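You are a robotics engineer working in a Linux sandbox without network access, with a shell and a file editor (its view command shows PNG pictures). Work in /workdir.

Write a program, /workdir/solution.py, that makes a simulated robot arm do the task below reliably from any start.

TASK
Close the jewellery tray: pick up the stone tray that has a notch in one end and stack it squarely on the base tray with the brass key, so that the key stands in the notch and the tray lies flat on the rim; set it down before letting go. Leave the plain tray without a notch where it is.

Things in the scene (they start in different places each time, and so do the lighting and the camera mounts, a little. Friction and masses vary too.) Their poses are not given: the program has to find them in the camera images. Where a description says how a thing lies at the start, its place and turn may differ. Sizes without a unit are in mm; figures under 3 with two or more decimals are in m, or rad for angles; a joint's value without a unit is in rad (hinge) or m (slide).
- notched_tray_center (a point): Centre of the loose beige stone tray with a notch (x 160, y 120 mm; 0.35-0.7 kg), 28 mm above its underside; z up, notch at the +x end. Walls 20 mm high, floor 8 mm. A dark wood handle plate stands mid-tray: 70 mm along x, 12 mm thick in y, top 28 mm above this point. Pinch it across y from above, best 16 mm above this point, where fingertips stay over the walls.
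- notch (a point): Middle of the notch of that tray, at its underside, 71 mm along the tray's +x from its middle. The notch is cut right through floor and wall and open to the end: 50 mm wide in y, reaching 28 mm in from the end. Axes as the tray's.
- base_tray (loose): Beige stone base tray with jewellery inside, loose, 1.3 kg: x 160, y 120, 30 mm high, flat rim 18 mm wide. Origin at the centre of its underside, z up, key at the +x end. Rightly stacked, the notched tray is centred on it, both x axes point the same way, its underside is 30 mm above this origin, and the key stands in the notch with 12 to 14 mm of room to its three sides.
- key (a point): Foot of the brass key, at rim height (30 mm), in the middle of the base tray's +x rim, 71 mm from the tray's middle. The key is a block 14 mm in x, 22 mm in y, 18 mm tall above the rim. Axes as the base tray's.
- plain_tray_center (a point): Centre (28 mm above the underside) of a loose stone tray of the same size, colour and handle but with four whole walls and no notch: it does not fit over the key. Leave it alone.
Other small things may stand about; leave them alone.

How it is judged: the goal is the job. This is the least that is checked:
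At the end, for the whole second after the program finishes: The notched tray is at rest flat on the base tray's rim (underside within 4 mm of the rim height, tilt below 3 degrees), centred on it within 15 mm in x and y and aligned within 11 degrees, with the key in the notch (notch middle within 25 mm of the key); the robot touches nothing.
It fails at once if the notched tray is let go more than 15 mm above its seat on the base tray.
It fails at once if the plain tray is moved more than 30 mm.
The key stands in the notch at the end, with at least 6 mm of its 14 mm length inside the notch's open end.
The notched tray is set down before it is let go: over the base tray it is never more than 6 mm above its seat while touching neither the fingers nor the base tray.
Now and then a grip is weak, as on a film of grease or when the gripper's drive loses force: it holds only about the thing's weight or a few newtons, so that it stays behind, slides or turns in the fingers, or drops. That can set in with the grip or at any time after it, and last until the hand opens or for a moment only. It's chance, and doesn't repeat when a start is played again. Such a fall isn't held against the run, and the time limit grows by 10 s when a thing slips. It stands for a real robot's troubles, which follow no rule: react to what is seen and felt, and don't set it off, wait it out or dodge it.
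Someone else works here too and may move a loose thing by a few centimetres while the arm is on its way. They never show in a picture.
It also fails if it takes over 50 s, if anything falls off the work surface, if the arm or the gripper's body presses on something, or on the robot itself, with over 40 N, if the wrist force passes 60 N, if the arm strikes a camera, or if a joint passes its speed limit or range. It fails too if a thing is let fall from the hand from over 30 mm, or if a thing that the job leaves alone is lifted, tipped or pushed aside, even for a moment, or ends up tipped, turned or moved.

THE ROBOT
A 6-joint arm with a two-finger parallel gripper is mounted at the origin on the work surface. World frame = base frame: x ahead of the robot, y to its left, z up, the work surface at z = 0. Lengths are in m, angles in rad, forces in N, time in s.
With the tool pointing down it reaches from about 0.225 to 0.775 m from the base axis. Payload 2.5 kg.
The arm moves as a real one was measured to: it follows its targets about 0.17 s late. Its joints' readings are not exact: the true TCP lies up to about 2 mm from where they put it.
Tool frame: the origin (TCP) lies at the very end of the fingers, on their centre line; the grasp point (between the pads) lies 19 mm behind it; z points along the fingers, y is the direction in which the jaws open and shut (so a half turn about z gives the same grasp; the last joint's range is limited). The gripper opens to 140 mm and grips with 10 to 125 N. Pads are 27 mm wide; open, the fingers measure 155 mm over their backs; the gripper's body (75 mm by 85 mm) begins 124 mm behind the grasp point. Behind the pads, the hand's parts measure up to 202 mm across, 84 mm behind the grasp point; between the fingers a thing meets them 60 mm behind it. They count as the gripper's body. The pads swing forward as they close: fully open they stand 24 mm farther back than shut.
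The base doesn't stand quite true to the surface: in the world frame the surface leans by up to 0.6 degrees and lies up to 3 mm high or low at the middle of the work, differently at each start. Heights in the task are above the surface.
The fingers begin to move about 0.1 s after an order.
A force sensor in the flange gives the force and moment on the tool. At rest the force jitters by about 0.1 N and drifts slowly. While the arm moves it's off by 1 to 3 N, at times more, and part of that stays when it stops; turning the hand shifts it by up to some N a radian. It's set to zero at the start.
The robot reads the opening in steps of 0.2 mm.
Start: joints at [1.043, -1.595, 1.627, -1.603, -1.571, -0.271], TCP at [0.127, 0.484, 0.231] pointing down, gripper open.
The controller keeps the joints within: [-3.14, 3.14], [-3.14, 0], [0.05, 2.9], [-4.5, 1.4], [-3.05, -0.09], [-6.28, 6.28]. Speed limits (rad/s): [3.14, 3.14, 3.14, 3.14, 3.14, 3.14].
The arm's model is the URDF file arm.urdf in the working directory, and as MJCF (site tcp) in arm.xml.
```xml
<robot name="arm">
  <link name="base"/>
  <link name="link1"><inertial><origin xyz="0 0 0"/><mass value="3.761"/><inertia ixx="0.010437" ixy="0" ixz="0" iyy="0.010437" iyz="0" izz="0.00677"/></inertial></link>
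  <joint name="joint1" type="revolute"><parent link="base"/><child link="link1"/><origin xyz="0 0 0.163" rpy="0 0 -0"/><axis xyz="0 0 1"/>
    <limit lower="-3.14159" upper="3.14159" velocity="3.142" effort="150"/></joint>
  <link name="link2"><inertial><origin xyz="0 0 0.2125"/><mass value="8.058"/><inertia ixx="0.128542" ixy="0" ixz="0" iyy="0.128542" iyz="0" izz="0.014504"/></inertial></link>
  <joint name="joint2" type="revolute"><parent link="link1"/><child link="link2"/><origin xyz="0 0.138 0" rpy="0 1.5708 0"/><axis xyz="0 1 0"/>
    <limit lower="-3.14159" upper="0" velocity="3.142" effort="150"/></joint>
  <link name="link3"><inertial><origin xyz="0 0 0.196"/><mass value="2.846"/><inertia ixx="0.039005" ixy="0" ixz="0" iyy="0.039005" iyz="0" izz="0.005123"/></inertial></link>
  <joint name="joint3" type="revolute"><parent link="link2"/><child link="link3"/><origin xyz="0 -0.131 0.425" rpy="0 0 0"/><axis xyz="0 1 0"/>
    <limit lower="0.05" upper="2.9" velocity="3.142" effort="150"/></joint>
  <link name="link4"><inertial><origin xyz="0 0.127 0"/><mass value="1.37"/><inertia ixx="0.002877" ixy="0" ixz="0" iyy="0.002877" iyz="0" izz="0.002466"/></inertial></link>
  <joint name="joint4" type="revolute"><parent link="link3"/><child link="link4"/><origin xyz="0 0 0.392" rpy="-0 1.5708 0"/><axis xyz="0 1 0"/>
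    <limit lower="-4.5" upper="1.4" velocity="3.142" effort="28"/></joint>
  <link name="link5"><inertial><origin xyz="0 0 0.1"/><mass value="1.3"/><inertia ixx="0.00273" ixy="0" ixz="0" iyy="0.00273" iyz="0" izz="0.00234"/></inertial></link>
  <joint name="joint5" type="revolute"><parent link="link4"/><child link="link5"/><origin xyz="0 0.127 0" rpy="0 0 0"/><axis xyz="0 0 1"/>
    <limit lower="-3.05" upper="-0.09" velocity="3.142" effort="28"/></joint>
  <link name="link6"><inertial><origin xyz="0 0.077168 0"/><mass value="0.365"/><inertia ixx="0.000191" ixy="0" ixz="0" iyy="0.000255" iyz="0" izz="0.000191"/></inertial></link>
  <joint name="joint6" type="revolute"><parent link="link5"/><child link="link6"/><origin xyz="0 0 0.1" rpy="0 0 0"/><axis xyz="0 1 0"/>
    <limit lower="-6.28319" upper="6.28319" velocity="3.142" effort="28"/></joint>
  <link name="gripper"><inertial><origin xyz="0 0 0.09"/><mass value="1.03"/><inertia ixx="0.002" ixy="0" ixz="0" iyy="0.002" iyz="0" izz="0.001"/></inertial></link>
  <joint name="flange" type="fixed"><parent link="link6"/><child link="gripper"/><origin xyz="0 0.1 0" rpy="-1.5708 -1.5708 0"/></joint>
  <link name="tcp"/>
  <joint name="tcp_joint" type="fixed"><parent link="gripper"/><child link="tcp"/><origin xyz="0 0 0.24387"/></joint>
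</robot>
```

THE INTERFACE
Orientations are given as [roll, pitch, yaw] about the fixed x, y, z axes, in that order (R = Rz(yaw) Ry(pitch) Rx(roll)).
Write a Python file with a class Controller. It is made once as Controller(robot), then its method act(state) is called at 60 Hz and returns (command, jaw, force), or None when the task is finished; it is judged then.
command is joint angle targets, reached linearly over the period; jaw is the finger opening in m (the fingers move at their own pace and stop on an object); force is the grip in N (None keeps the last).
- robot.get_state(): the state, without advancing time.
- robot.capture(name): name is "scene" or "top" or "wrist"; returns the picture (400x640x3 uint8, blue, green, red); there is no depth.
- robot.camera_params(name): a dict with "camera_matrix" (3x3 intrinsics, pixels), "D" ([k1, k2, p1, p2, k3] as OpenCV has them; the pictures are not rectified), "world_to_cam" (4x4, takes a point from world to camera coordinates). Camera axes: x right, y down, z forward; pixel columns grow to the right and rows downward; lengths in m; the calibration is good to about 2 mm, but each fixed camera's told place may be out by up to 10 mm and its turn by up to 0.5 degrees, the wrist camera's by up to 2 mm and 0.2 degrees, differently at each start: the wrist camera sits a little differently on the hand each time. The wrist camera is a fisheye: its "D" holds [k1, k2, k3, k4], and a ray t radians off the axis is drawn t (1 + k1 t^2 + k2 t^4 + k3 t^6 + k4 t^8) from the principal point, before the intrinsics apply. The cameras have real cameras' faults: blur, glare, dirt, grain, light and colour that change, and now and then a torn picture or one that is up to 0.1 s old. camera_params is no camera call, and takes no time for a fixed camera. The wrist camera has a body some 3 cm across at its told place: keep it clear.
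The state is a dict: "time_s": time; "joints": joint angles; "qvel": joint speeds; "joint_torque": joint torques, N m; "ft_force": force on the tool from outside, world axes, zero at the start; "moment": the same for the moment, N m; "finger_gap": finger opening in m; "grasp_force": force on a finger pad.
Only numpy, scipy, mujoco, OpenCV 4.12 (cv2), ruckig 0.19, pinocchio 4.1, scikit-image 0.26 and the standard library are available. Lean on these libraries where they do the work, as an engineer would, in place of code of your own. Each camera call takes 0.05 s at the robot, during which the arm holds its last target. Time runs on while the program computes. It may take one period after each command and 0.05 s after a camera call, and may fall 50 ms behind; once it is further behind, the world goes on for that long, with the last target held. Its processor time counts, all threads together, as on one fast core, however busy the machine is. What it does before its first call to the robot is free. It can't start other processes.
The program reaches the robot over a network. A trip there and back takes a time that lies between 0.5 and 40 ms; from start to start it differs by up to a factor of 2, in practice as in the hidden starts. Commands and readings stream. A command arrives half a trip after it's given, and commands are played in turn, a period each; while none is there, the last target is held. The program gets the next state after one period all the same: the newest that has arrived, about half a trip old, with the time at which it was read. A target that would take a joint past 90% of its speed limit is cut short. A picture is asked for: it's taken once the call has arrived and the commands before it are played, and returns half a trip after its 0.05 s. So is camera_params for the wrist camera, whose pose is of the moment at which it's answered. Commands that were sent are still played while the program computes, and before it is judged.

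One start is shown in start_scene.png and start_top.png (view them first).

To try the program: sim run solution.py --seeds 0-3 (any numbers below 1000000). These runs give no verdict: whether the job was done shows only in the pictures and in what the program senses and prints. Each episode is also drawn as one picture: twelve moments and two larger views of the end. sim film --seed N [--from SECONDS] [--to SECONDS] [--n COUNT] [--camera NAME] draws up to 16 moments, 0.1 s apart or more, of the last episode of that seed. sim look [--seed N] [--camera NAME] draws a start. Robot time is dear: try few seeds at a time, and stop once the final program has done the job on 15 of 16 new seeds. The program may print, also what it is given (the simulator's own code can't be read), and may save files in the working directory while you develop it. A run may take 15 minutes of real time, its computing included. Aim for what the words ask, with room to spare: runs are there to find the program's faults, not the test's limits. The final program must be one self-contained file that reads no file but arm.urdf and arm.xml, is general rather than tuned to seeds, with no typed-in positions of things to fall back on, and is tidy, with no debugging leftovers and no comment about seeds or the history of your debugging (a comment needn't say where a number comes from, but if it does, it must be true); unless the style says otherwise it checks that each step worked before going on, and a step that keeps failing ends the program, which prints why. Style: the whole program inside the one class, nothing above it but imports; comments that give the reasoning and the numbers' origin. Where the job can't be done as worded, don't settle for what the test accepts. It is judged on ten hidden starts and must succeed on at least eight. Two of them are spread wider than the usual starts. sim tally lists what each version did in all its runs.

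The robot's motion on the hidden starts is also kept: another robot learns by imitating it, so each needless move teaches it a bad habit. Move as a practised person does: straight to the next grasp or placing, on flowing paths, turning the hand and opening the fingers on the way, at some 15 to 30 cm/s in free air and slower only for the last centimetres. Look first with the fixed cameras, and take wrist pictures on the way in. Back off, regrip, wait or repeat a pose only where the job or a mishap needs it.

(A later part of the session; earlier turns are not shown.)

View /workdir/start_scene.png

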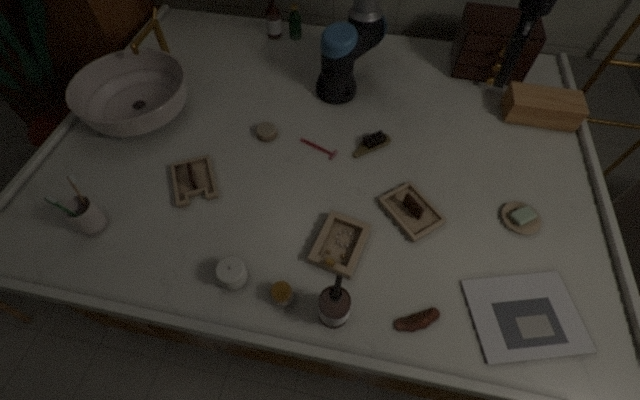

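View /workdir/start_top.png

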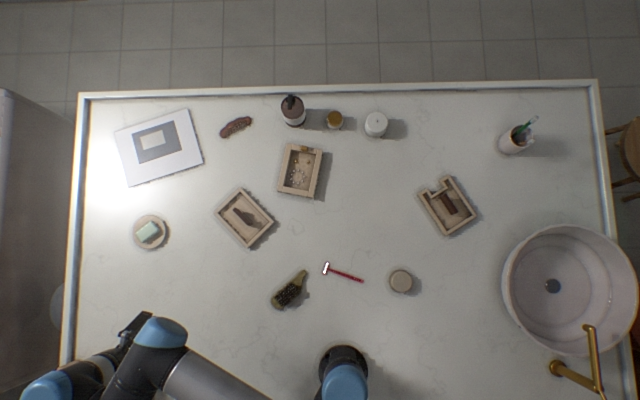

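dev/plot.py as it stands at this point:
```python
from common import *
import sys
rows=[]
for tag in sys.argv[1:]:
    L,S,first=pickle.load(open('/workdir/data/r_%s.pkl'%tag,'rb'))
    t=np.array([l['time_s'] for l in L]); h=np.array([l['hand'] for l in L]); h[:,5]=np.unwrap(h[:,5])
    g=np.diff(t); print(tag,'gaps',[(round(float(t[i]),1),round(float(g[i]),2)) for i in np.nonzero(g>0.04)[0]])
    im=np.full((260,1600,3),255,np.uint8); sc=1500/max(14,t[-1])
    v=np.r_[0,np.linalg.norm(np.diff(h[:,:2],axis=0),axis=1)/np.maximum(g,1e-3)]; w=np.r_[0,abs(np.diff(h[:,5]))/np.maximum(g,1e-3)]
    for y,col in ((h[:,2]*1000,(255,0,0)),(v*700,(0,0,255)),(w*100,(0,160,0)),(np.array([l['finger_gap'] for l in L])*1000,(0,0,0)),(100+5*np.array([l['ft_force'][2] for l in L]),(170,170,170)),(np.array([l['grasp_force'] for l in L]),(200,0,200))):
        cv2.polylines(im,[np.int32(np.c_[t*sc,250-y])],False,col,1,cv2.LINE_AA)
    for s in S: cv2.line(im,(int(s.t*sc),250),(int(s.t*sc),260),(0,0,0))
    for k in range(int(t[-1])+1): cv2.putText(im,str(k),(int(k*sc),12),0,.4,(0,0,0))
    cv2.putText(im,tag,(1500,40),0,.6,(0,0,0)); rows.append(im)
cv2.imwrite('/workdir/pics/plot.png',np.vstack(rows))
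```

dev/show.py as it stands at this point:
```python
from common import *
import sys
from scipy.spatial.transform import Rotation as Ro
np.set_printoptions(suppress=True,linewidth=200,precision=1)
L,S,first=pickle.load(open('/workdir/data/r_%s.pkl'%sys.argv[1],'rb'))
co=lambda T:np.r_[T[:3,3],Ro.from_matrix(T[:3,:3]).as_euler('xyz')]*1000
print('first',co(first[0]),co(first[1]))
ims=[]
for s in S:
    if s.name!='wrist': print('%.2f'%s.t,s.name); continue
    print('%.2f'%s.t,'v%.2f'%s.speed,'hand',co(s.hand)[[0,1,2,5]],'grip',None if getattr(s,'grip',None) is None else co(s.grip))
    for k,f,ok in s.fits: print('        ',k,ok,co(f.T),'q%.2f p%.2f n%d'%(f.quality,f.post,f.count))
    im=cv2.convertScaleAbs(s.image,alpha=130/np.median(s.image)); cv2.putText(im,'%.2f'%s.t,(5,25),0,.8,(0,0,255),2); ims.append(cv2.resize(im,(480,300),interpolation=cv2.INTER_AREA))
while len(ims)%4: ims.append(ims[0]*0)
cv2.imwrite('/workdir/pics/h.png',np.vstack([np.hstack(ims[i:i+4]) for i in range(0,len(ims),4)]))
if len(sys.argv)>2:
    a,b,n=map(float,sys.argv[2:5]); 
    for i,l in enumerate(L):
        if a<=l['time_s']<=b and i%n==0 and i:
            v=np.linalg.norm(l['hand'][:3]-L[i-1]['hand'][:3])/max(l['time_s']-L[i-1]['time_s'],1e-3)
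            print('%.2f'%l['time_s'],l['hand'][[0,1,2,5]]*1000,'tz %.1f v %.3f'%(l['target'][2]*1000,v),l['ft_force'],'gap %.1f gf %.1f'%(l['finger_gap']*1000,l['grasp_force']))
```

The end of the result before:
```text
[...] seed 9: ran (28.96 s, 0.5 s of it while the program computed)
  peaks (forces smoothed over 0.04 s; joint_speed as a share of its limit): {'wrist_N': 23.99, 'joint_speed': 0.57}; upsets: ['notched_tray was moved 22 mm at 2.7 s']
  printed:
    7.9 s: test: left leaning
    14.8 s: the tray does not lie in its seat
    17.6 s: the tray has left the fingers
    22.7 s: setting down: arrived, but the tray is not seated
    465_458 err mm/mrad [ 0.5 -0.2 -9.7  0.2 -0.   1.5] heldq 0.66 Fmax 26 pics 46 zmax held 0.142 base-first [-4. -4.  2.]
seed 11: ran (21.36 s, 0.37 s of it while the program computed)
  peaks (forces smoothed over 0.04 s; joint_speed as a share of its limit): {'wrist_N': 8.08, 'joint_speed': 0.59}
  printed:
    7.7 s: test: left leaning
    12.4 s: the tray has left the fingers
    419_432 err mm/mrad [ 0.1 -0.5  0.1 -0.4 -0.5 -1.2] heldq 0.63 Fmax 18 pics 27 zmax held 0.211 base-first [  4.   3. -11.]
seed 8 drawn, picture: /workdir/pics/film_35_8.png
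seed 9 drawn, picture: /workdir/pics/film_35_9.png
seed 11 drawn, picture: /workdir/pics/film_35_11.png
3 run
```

```bash
cd /workdir/dev; python3 plot.py 483_266 465_458 419_432; python3 show.py 483_266 3.7 4.6 2 | tail -28;  python3 show.py 419_432 11.6 12.6 2| tail -90; cp ../pics/h.png ../pics/h2.png; python3 show.py 465_458 | tail -n +14
```

View /workdir/pics/plot.png

View /workdir/pics/h.png

```text
483_266 gaps [(0.0, 0.64), (2.0, 0.08), (2.4, 0.07), (2.7, 0.08), (2.9, 0.08), (3.2, 0.07), (3.7, 0.08), (5.6, 0.08), (6.0, 0.08), (6.2, 0.08), (6.5, 0.08), (6.8, 0.08), (8.7, 0.08), (9.2, 0.08), (9.4, 0.08), (9.6, 0.08), (9.8, 0.08), (11.0, 0.08), (12.1, 0.08)]
465_458 gaps [(0.0, 0.53), (2.2, 0.08), (2.7, 0.08), (3.0, 0.08), (3.3, 0.08), (3.9, 0.08), (9.2, 0.08), (9.6, 0.07), (9.8, 0.08), (10.1, 0.08), (10.4, 0.08), (10.6, 0.08), (11.2, 0.08), (11.7, 0.08), (12.0, 0.08), (12.2, 0.08), (12.5, 0.08), (12.8, 0.08), (13.1, 0.08), (14.2, 0.08), (14.4, 0.07), (14.6, 0.08), (15.3, 0.08), (15.7, 0.08), (15.9, 0.08), (16.2, 0.08), (16.5, 0.08), (17.4, 0.08), (18.3, 0.08), (18.7, 0.08), (18.9, 0.08), (19.2, 0.08), (19.5, 0.08), (20.5, 0.08), (20.8, 0.08), (21.1, 0.08), (22.3, 0.08), (22.5, 0.08), (22.6, 0.08), (24.0, 0.08), (24.1, 0.08), (24.2, 0.07), (24.7, 0.08), (25.0, 0.08), (26.2, 0.08), (27.4, 0.08)]
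419_432 gaps [(0.0, 0.5), (2.2, 0.08), (2.7, 0.08), (2.9, 0.07), (3.2, 0.07), (3.7, 0.08), (8.8, 0.07), (9.2, 0.08), (9.6, 0.08), (10.1, 0.07), (10.3, 0.08), (10.4, 0.08), (10.7, 0.08), (13.4, 0.08), (13.8, 0.08), (14.0, 0.08), (14.3, 0.08), (14.6, 0.08), (14.9, 0.08), (16.7, 0.08), (17.1, 0.08), (17.4, 0.08), (17.8, 0.07), (18.0, 0.08), (18.8, 0.07), (19.9, 0.07)]
12.14 v0.00 hand [ 598.1   -5.7  137.3 -126.6] grip None
         tray True [ 598.    -4.4   27.6   -0.2   -1.9 -128. ] q0.78 p0.56 n217
         base True [ 598.    -3.     1.4   -0.    -0.2 -126.5] q0.94 p0.94 n37
3.72 [ 483.   285.8   30.2 -158.3] tz 25.7 v 0.057 [-0.8  6.3 -0.2] gap 41.9 gf 0.0
3.81 [ 483.   285.8   27.2 -158.2] tz 25.7 v 0.022 [-0.8  6.3 -0.3] gap 41.9 gf 0.0
3.84 [ 483.1  285.9   26.7 -158.1] tz 25.7 v 0.012 [-0.6  6.2 -0.2] gap 36.0 gf 0.0
3.88 [ 483.1  285.8   26.4 -158.2] tz 25.7 v 0.010 [-0.8  5.9 -0.4] gap 27.9 gf 0.0
3.91 [ 483.1  285.9   26.2 -158.1] tz 25.7 v 0.007 [-1.   6.6 -0.1] gap 19.6 gf 0.0
3.94 [ 483.1  285.7   26.  -158.2] tz 25.7 v 0.010 [-2.5 -6.6  7.2] gap 11.5 gf 9.0
3.98 [ 483.3  285.9   26.1 -158.2] tz 25.8 v 0.002 [-0.8  6.7  2.8] gap 10.8 gf 30.0
4.01 [ 483.3  285.9   26.1 -158.1] tz 26.1 v 0.001 [-2.   5.6  5.2] gap 10.8 gf 30.3
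4.04 [ 483.3  285.9   26.1 -158.2] tz 27.2 v 0.001 [-2.3  5.6  5.1] gap 10.8 gf 30.3
4.08 [ 483.3  285.9   26.1 -158.2] tz 29.2 v 0.001 [-1.8  5.5  3.8] gap 10.8 gf 30.1
4.11 [ 483.3  285.9   26.2 -158.1] tz 32.2 v 0.004 [-0.8  6.2 -1.3] gap 10.8 gf 29.6
4.14 [ 483.   285.9   26.3 -158.2] tz 36.2 v 0.009 [-1.2  6.3 -5.1] gap 10.8 gf 29.3
4.17 [ 482.8  285.8   26.8 -158.1] tz 41.2 v 0.021 [-1.6  6.2 -5.9] gap 10.8 gf 29.3
4.21 [ 482.6  285.7   28.1 -158.2] tz 47.1 v 0.044 [-2.2  6.4 -6. ] gap 10.8 gf 29.3
4.24 [ 482.6  285.7   30.1 -158.2] tz 53.5 v 0.068 [-1.5  5.7 -6.4] gap 10.8 gf 29.3
4.28 [ 482.5  285.7   33.  -158.1] tz 60.1 v 0.092 [-0.7  6.7 -6.6] gap 10.8 gf 29.3
4.31 [ 482.6  285.7   36.7 -158.2] tz 66.7 v 0.117 [-0.3  6.1 -3.7] gap 10.8 gf 29.4
4.34 [ 482.7  285.7   41.2 -158.2] tz 72.8 v 0.142 [-0.6  7.5 -4.6] gap 10.8 gf 27.1
4.38 [ 482.9  285.8   46.3 -158.2] tz 78.6 v 0.157 [-2.4  7.1 -3.8] gap 10.4 gf 27.2
4.41 [ 483.1  285.7   51.9 -158.3] tz 83.9 v 0.170 [-1.6  7.5 -2.1] gap 9.9 gf 27.2
4.44 [ 483.3  285.6   57.7 -158.1] tz 88.8 v 0.175 [-1.   5.8 -0.7] gap 5.8 gf 0.0
4.47 [ 483.7  285.2   63.6 -157.9] tz 93.1 v 0.179 [-2.8  6.  -0.3] gap 0.5 gf 0.0
4.51 [ 484.3  284.4   69.3 -157.6] tz 96.5 v 0.175 [-1.3  6.   0.7] gap 0.0 gf 0.0
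4.54 [ 485.1  283.1   74.9 -157.2] tz 98.9 v 0.172 [-1.6  8.   0. ] gap 0.0 gf 0.0
4.58 [ 486.3  281.2   80.1 -156.7] tz 100.3 v 0.167 [-1.4  7.4  1. ] gap 4.1 gf 0.0
         tray False [622.2  16.   -2.5   0.    0.  984.7] q0.26 p0.11 n341
         tray False [520.8  81.5  29.3   0.1  -0.  958.6] q0.30 p0.23 n246
         tray True [ 633.9    5.7   -6.    -6.4   24.1 1212.3] q0.81 p0.79 n360
         tray True [ 634.     5.1   -7.2  -14.8   53.2 1211. ] q0.81 p0.78 n348
         tray True [ 633.5    6.7   -4.6  -25.1  102.6 1184.6] q0.77 p0.71 n347
         tray False [ 521.7  111.8   29.7 -365.6   97.9  962.7] q0.38 p0.51 n326
         tray False [ 522.9  112.7   32.  -365.3    6.6  948.2] q0.37 p0.50 n327
         tray False [ 510.3  100.    13.5 -123.9 -463.5  986.7] q0.32 p0.16 n333
         tray False [ 530.1   95.    26.1   40.1 -322.8  908.8] q0.30 p0.34 n311
         tray True [ 633.9    5.9   -5.7  -11.9   10.2 1213.2] q0.81 p0.79 n360
9.27 v0.00 hand [511.6  49.5 150.  964.7] grip None
         tray True [ 639.9    2.2   -5.1  -12.1   10.1 1204.9] q0.84 p0.81 n370
         base True [507.2  97.7  -4.1   0.1   0.1 956.4] q0.79 p0.92 n207
9.68 v0.09 hand [515.7  48.  150.  972.7] grip None
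         tray True [ 639.5    2.3   -4.6  -12.3   10.1 1201.2] q0.83 p0.81 n362
10.17 v0.20 hand [ 607.5   17.8  138.7 1125.8] grip None
         tray True [ 639.3    3.5   -4.1  -12.2   10.1 1198.2] q0.80 p0.68 n242
10.33 v0.08 hand [ 631.     7.9  111.1 1174.6] grip None
         tray True [ 640.5    3.3   -4.   -12.2   10.1 1198.7] q0.79 p0.57 n221
10.50 v0.01 hand [ 637.9    4.    84.1 1194.9] grip None
         tray True [ 640.2    3.5   -3.2  -12.1   10.1 1199.6] q0.73 p0.22 n217
10.80 v0.00 hand [ 640.     3.8   66.8 1198.9] grip None
         tray True [ 640.2    3.6   -2.7  -12.    10.1 1200.8] q0.72 p0.13 n210
13.47 v0.03 hand [ 626.1  -20.9  210.6 1146.1] grip None
         tray True [ 638.2   10.4   -3.1   -0.    -0.1 1294.3] q0.81 p0.70 n318
         tray True [ 638.5   10.6    2.6   -0.1   -0.2 1292.7] q0.80 p0.68 n315
         tray True [ 636.6   11.5   -2.   144.5  -28.8 1291.9] q0.79 p0.59 n317
         tray True [ 636.6   11.1   -2.8  132.9   -6.6 1294.4] q0.80 p0.60 n316
         tray True [ 637.8   10.1   -3.5   14.6   54.  1294.7] q0.80 p0.62 n317
         tray True [ 638.5   10.5   -2.8  -12.4   -3.4 1293.1] q0.82 p0.70 n318
         tray True [ 638.7   10.6   -2.4  -20.2  -18.6 1294.3] q0.81 p0.69 n317
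         tray True [ 638.7   10.7   -2.1  -15.1  -33.3 1293.8] q0.82 p0.71 n317
         tray True [ 638.4   10.9   -2.2    3.9  -47.2 1292.8] q0.82 p0.70 n330
         tray True [ 636.7   11.6   -2.1  136.3  -46.  1291.3] q0.80 p0.59 n331
13.87 v0.00 hand [ 628.3  -23.7  210.7 1146.4] grip None
         tray True [ 638.3   10.7   -3.4   -0.    -0.2 1295. ] q0.80 p0.65 n321
         base True [507.6  98.7  -4.1   0.2   0.2 951.8] q0.79 p0.92 n300
14.03 v0.00 hand [ 628.3  -23.7  210.7 1146.4] grip None
         tray True [ 638.2   10.7   -3.7   -0.    -0.3 1295.6] q0.80 p0.66 n322
14.38 v0.11 hand [ 632.   -11.   193.2 1201.1] grip None
         tray True [ 638.2   11.6   -4.1   -0.1   -0.3 1297.5] q0.80 p0.61 n282
14.68 v0.02 hand [ 638.     9.3  137.4 1288.6] grip None
         tray True [ 637.8   11.    -3.4   -0.    -0.4 1295.9] q0.77 p0.55 n231
14.98 v0.00 hand [ 638.5   11.2   77.6 1296.5] grip None
         tray True [ 637.9   10.5   -3.3   -0.    -0.3 1296.6] q0.77 p0.47 n212
16.77 v0.19 hand [ 623.9   20.   194.2 1258. ] grip [ -0.5  -0.6 -24.8  -0.3  -0.    0.5]
         base True [506.2 100.   -3.7   0.3   0.3 952.6] q0.79 p0.91 n182
17.22 v0.21 hand [ 534.3   78.   210.6 1043.6] grip [ -0.3  -0.9 -24.7  -0.3  -0.    5.1]
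         base True [505.7  98.5  -3.6   0.3   0.2 952.4] q0.84 p0.91 n55
17.52 v0.02 hand [507.8  99.2 182.2 958.8] grip [ -0.3  -0.7 -24.8  -0.3  -0.    2. ]
         base True [506.   97.4  -3.7   0.3   0.3 951.9] q0.85 p0.94 n52
17.81 v0.01 hand [505.6  99.1 125.7 949.6] grip [ -0.2  -0.6 -24.8  -0.3  -0.1  -1.9]
         base True [506.5  97.1  -3.8   0.3   0.3 951.9] q0.89 p0.93 n43
18.10 v0.00 hand [505.5  98.   71.2 952. ] grip [ -0.2  -0.7 -24.7  -0.3  -0.1   0.5]
         base True [506.2  96.1  -3.6   0.3   0.3 951.8] q0.91 p0.94 n39
18.81 v0.00 hand [506.   96.7  50.3 951.4] grip [ -0.1  -0.7 -23.8  -0.3  -0.1  -1.2]
         base True [506.2  96.4  -3.6   0.3   0.3 951.6] q0.94 p0.95 n37
19.92 v0.00 hand [506.2  96.6 132.  951.4] grip None
         tray True [506.1  96.9  26.6  -0.2  -0.2 950.2] q0.71 p0.08 n222
         base True [505.7  97.1  -3.5   0.3   0.2 951.4] q0.92 p0.92 n35
11.62 [ 639.8    4.    23.1 1200.8] tz 34.5 v 0.012 [ 0.9 -0.  -5.2] gap 11.0 gf 28.6
11.65 [ 639.5    4.1   23.8 1200.8] tz 39.9 v 0.026 [ 0.4 -0.7 -5.2] gap 11.0 gf 28.6
11.68 [ 639.4    4.1   25.3 1200.8] tz 46.0 v 0.051 [ 0.1 -0.1 -5.8] gap 11.0 gf 28.6
11.72 [ 639.3    4.1   27.5 1200.8] tz 52.5 v 0.073 [ 0.3 -1.1 -4.8] gap 11.0 gf 28.6
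11.75 [ 639.4    4.1   30.7 1200.8] tz 59.2 v 0.101 [ 1.  -0.6 -5.3] gap 11.0 gf 28.6
11.78 [ 639.4    4.1   34.6 1200.9] tz 65.8 v 0.124 [ 0.7  0.4 -4.3] gap 11.0 gf 28.6
11.82 [ 639.4    4.1   39.3 1200.8] tz 72.5 v 0.142 [ 1.3 -1.3 -4.8] gap 11.0 gf 28.6
11.85 [ 639.6    4.    44.7 1200.8] tz 79.2 v 0.163 [-1.2 -0.5 -4.5] gap 11.0 gf 28.6
11.88 [ 639.6    4.    50.4 1200.8] tz 85.8 v 0.175 [ 0.3 -0.6 -5.1] gap 11.0 gf 28.6
11.92 [ 639.7    4.    56.4 1200.8] tz 92.5 v 0.183 [-0.3  0.4 -4.3] gap 11.0 gf 28.6
11.95 [ 639.8    4.    62.6 1200.8] tz 99.2 v 0.188 [-0.3  0.4 -4. ] gap 11.0 gf 28.6
11.98 [ 639.9    4.    69.  1200.9] tz 105.8 v 0.192 [ 0.6  1.6 -4.3] gap 11.0 gf 28.6
12.02 [ 639.9    4.    75.5 1200.9] tz 112.5 v 0.196 [ 0.7  0.4 -3.8] gap 11.0 gf 28.6
12.05 [ 640.     4.    82.1 1200.8] tz 119.2 v 0.198 [-1.2  0.5 -4.4] gap 11.0 gf 28.6
12.08 [ 640.     4.    88.6 1200.9] tz 125.8 v 0.198 [ 0.1 -0.7 -2.2] gap 11.0 gf 28.6
12.12 [ 640.     4.    95.3 1200.9] tz 132.5 v 0.199 [ 0.7  0.7 -3.1] gap 11.0 gf 28.6
12.15 [ 640.     4.   101.9 1200.9] tz 139.2 v 0.197 [-0.3  0.6 -2.7] gap 11.0 gf 28.6
12.18 [ 640.1    4.   108.5 1200.9] tz 145.8 v 0.202 [-0.6  0.5 -4.7] gap 11.0 gf 28.6
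12.22 [ 640.1    4.   115.2 1200.8] tz 152.5 v 0.198 [-0.5 -0.  -4.3] gap 11.0 gf 28.6
12.25 [ 640.1    4.   121.8 1200.9] tz 159.2 v 0.201 [ 0.1 -0.1 -4.8] gap 11.0 gf 28.6
12.28 [ 640.1    4.   128.5 1200.9] tz 165.8 v 0.199 [-0.6 -0.9 -3.6] gap 11.0 gf 28.6
12.32 [ 640.1    3.9  135.2 1200.9] tz 172.5 v 0.201 [ 0.7 -0.7 -3.5] gap 11.0 gf 28.4
12.35 [ 640.2    3.9  141.9 1200.7] tz 179.2 v 0.203 [-0.2 -0.7 -0.8] gap 10.8 gf 27.1
12.38 [ 640.1    4.   148.7 1200.5] tz 185.8 v 0.204 [-0.6 -0.7 -1.8] gap 10.4 gf 27.2
12.42 [ 639.8    4.2  155.4 1199.8] tz 192.0 v 0.201 [-0.1 -0.6 -2.4] gap 9.5 gf 26.8
12.45 [ 639.2    4.7  162.1 1198.5] tz 197.6 v 0.206 [-0.4 -0.2  0.9] gap 1.1 gf 0.0
12.48 [ 638.2    5.4  168.8 1196.4] tz 202.2 v 0.205 [-0.3 -1.3  0.8] gap 0.2 gf 0.0
12.52 [ 636.5    6.6  175.4 1193.2] tz 205.8 v 0.206 [-0.2 -1.5  0. ] gap 0.0 gf 0.0
12.55 [ 634.3    8.1  181.7 1189. ] tz 208.4 v 0.205 [-1.  -1.8  2. ] gap 0.9 gf 0.0
12.58 [ 631.5   10.1  187.5 1183.8] tz 210.0 v 0.205 [ 1.2 -1.3  0.7] gap 7.9 gf 0.0
         tray True [ 477.6 -144.6   17.1    0.1   -0.1  988.1] q0.64 p0.73 n247
         tray True [ 478.  -144.7   27.7    0.1   -0.1  991.5] q0.70 p0.73 n244
         tray True [ 479.7 -138.3   25.7  172.1 -203.1  981. ] q0.67 p0.64 n260
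         tray True [ 477.8 -141.    25.8  164.6 -143.1  979.1] q0.62 p0.64 n254
         tray True [ 480.4 -140.5   22.8   10.3 -215.   983.3] q0.65 p0.81 n264
         tray True [ 480.5 -140.7   22.4    4.6 -206.5  982.2] q0.66 p0.81 n265
         tray True [ 481.9 -140.2   25.5  -75.2 -203.9  981.7] q0.66 p0.49 n257
         tray True [ 482.6 -137.5   23.4    3.4 -263.7  984. ] q0.74 p0.85 n269
         tray True [ 482.7 -137.2   23.4   17.5 -274.1  984.3] q0.73 p0.86 n269
         tray True [ 483.1 -133.7   24.9  167.3 -264.8  986.7] q0.67 p0.60 n267
9.62 v0.00 hand [ 468.5 -157.6  150.   997.6] grip None
         tray True [ 478.  -144.7   26.9    0.3   -0.2  990.1] q0.70 p0.72 n250
         base False [541.6 -43.5   1.3   0.1  -0.  983.7] q0.83 p0.00 n70
9.86 v0.00 hand [ 468.5 -157.6  150.   997.6] grip None
         tray True [ 477.9 -144.9   26.4    0.4   -0.3  988.9] q0.71 p0.72 n250
10.16 v0.06 hand [ 473.  -152.   140.3  994.3] grip None
         tray True [ 477.9 -144.4   26.6    0.5   -0.4  990.4] q0.67 p0.71 n238
10.46 v0.01 hand [ 478.  -145.4   89.1  989.8] grip None
         tray True [ 477.  -145.7   27.8    0.6   -0.5  991.1] q0.68 p0.50 n205
10.71 scene
11.31 v0.00 hand [ 476.9 -144.7   64.9  990.7] grip [ -1.1  -0.1 -22.7   0.2  -0.3   2.3]
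         base False [540.7 -42.4  24.4   0.1  -0.  975.5] q0.49 p0.00 n58
11.79 v0.20 hand [ 489.  -127.7  137.9  990.7] grip [ -0.9  -0.  -22.6   0.2  -0.3  -2.8]
         base True [534.8 -52.3  20.9   0.1   0.  990.4] q0.56 p0.00 n87
12.09 v0.20 hand [525.6 -69.7 141.7 993.8] grip [ -1.1  -0.  -22.7   0.2  -0.4  -3.6]
         base True [540.4 -47.4  20.6   0.1   0.1 990.3] q0.62 p0.91 n79
12.28 v0.05 hand [536.  -45.8 129.5 994.7] grip [ -0.9  -0.  -22.1   0.2  -0.5  -0.2]
         base True [540.1 -45.6  20.5   0.1   0.  989.5] q0.81 p0.88 n43
12.57 v0.01 hand [537.8 -46.6 104.6 993.1] grip [ -0.7  -0.2 -21.5   0.2  -0.5   3.2]
         base True [540.6 -45.4  20.3   0.2   0.1 989.8] q0.85 p0.90 n40
12.88 v0.00 hand [540.1 -45.   92.7 988.2] grip [ -0.9  -0.2 -21.6   0.2  -0.6   1.1]
         base True [540.9 -45.4  20.2   0.2   0.1 989.9] q0.82 p0.88 n38
13.18 v0.00 hand [540.8 -44.6  80.1 988.1] grip [ -0.3   0.  -22.    0.2  -0.7  -2.9]
         base True [541.  -45.3  20.    0.2   0.1 990.3] q0.85 p0.91 n36
14.29 v0.00 hand [541.6 -44.7 156.4 988.8] grip None
         tray True [544.3 -40.4  39.7   0.7   0.2 979.3] q0.80 p0.80 n234
         base True [540.4 -44.3  20.    0.2   0.1 990. ] q0.81 p0.83 n37
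14.48 v0.00 hand [541.3 -44.6 159.6 988.8] grip None
         tray True [544.5 -40.1  39.6   0.7   0.2 980.6] q0.81 p0.78 n235
         base True [546.1 -47.9  20.2   0.2   0.1 991.4] q0.64 p0.67 n30
14.68 v0.00 hand [541.3 -44.6 160.  988.8] grip None
         tray True [544.4 -40.3  36.7   0.8   0.3 980.8] q0.81 p0.79 n237
         base True [542.9 -46.2  20.    0.2   0.1 990.1] q0.70 p0.74 n26
15.35 v0.04 hand [530.3 -61.7 160.1 988.6] grip None
         tray True [544.5 -40.7  28.    0.1  -0.  988.9] q0.78 p0.87 n252
         tray True [544.4 -40.7  36.3  -0.    0.1 982.6] q0.78 p0.88 n251
         tray True [541.7 -40.4  35.4 196.7  38.4 989.3] q0.75 p0.78 n242
         tray True [542.1 -40.3  34.4 164.8  67.8 989.9] q0.74 p0.72 n245
         tray True [543.5 -41.8  33.2   3.8  67.5 985.7] q0.77 p0.84 n250
         tray True [543.8 -42.   31.3 -11.   69.7 986.3] q0.77 p0.82 n244
         tray True [ 545.1  -42.3   34.5 -112.5   37.2  983.7] q0.73 p0.56 n276
         tray True [544.7 -40.6  30.7 -10.7   2.1 989.7] q0.77 p0.86 n244
         tray True [544.2 -40.7  31.6  13.2   9.  986.6] q0.78 p0.89 n251
         tray True [541.7 -40.5  35.  184.9  34.6 991.2] q0.76 p0.82 n243
15.75 v0.00 hand [527.9 -65.3 160.  988.8] grip None
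         tray True [544.3 -40.9  34.1   0.    0.2 981.8] q0.83 p0.92 n255
         base True [540.8 -46.8  19.9   0.2   0.2 989.9] q0.86 p0.92 n25
15.95 v0.00 hand [527.9 -65.4 160.  988.8] grip None
         tray True [544.3 -40.9  32.7   0.    0.2 982.1] q0.83 p0.92 n255
16.25 v0.09 hand [532.8 -58.4 150.4 986.8] grip None
         tray True [544.1 -40.8  32.4   0.1   0.3 983.7] q0.77 p0.82 n241
16.55 v0.02 hand [543.4 -42.1 108.3 983.6] grip None
         tray True [544.  -40.4  32.2   0.2   0.3 984.1] q0.81 p0.69 n214
17.47 v0.00 hand [543.5 -40.3  63.4 984. ] grip [ -0.1  -0.3 -31.5   0.1   0.1  -3.4]
         base True [542.3 -44.9  19.7   0.3   0.2 990.1] q0.82 p0.88 n26
18.40 v0.03 hand [529.7 -63.4 147.  988.8] grip None
         tray True [544.4 -40.7  27.6   0.1  -0.  988.2] q0.78 p0.85 n251
         tray True [544.5 -40.8  35.3   0.    0.1 982.9] q0.78 p0.86 n249
         tray True [541.7 -40.4  34.3 195.7  38.1 990.2] q0.76 p0.77 n243
         tray True [542.  -40.5  33.8 165.2  81.2 991.4] q0.74 p0.69 n243
         tray True [543.4 -41.7  32.4  11.6  64.9 984.8] q0.77 p0.80 n249
         tray True [543.5 -41.9  30.9  -1.1  74.2 985.7] q0.77 p0.79 n250
         tray True [544.2 -41.6  30.9 -28.   31.2 987.7] q0.79 p0.89 n243
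         tray True [544.4 -40.5  30.1  -3.   -0.1 988.5] q0.78 p0.83 n243
         tray True [543.9 -40.9  31.4  15.   16.2 987.6] q0.79 p0.88 n251
         tray True [541.7 -40.8  33.8 176.2  42.8 991.4] q0.76 p0.78 n242
18.80 v0.00 hand [527.6 -65.6 150.  989. ] grip None
         tray True [544.  -41.5  29.2   0.1  -0.  988.7] q0.83 p0.92 n254
         base True [540.2 -46.5  19.7   0.3   0.2 990. ] q0.79 p0.84 n26
19.00 v0.00 hand [527.6 -65.7 150.  989. ] grip None
         tray True [544.1 -41.3  29.9   0.2  -0.  988. ] q0.84 p0.91 n254
19.30 v0.10 hand [532.5 -58.7 140.6 988.5] grip None
         tray True [544.3 -40.8  30.4   0.2   0.  986.6] q0.82 p0.79 n240
19.60 v0.02 hand [543.3 -42.5 103.8 987.9] grip None
         tray True [544.1 -40.6  30.9   0.2   0.  985.1] q0.81 p0.68 n213
20.55 v0.00 hand [543.4 -40.4  62.3 985.1] grip [  0.2  -0.2 -25.1   0.    0.   -4.3]
         base True [541.9 -44.8  19.5   0.3   0.2 990.2] q0.85 p0.91 n28
20.85 v0.03 hand [543.3 -42.  106.5 987. ] grip [  0.3  -0.3 -25.    0.1  -0.   -5.8]
         base True [540.8 -45.1  19.3   0.3   0.3 989.9] q0.87 p0.92 n39
21.15 v0.01 hand [541.4 -45.1 107.  993.9] grip [  0.3  -0.2 -25.    0.1  -0.1  -6.8]
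         base True [540.6 -46.4  19.    0.3   0.3 989.8] q0.83 p0.93 n39
22.40 v0.00 hand [539.9 -46.4  63.7 996.6] grip [  0.5  -0.2 -25.1   0.1  -0.1  -3.6]
         base True [541.  -46.8  18.7   0.4   0.3 989.6] q0.89 p0.93 n35
22.53 v0.00 hand [539.9 -46.4  62.6 996.6] grip [  0.5  -0.3 -25.1   0.1  -0.1  -3.4]
         base True [540.5 -46.8  18.3   0.4   0.3 989.3] q0.90 p0.93 n35
22.67 v0.00 hand [539.9 -46.4  62.4 996.6] grip [  0.5  -0.2 -25.2   0.2  -0.2  -3.8]
         base True [540.7 -47.   17.9   0.4   0.4 989.1] q0.90 p0.92 n35
24.08 v0.03 hand [ 503.7 -102.6  132.4  992.6] grip [  0.3  -0.4 -25.3   0.1  -0.2  -4.9]
         base True [539.6 -49.1  13.3  -0.    0.  996.7] q0.72 p0.89 n109
24.27 v0.00 hand [ 501.7 -105.3  132.4  992.8] grip [  0.3  -0.4 -25.2   0.1  -0.2  -4.4]
         base True [539.3 -47.8  11.6  -0.    0.1 995.3] q0.74 p0.87 n113
24.74 v0.17 hand [519.3 -76.9 127.4 995.6] grip [  0.2  -0.3 -25.1   0.1  -0.2  -5.2]
         base True [539.9 -46.   11.    0.    0.1 993.3] q0.75 p0.91 n81
25.04 v0.03 hand [537.2 -49.8 102.6 999.8] grip [  0.6  -0.3 -25.1   0.2  -0.2  -4. ]
         base True [540.  -45.   10.9   0.    0.1 992.7] q0.87 p0.92 n42
26.29 v0.01 hand [539.4 -45.2  56.2 996.8] grip [  0.4  -0.1 -25.4   0.2  -0.2  -2.8]
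         base True [539.7 -46.2  10.6   0.    0.2 993. ] q0.90 p0.93 n35
27.49 v0.00 hand [539.8 -45.3 146.8 996.8] grip None
         tray True [540.5 -45.   30.7   0.2   0.1 994.6] q0.79 p0.75 n227
         base True [540.  -45.2  10.4   0.1   0.2 993.1] q0.77 p0.73 n36
```

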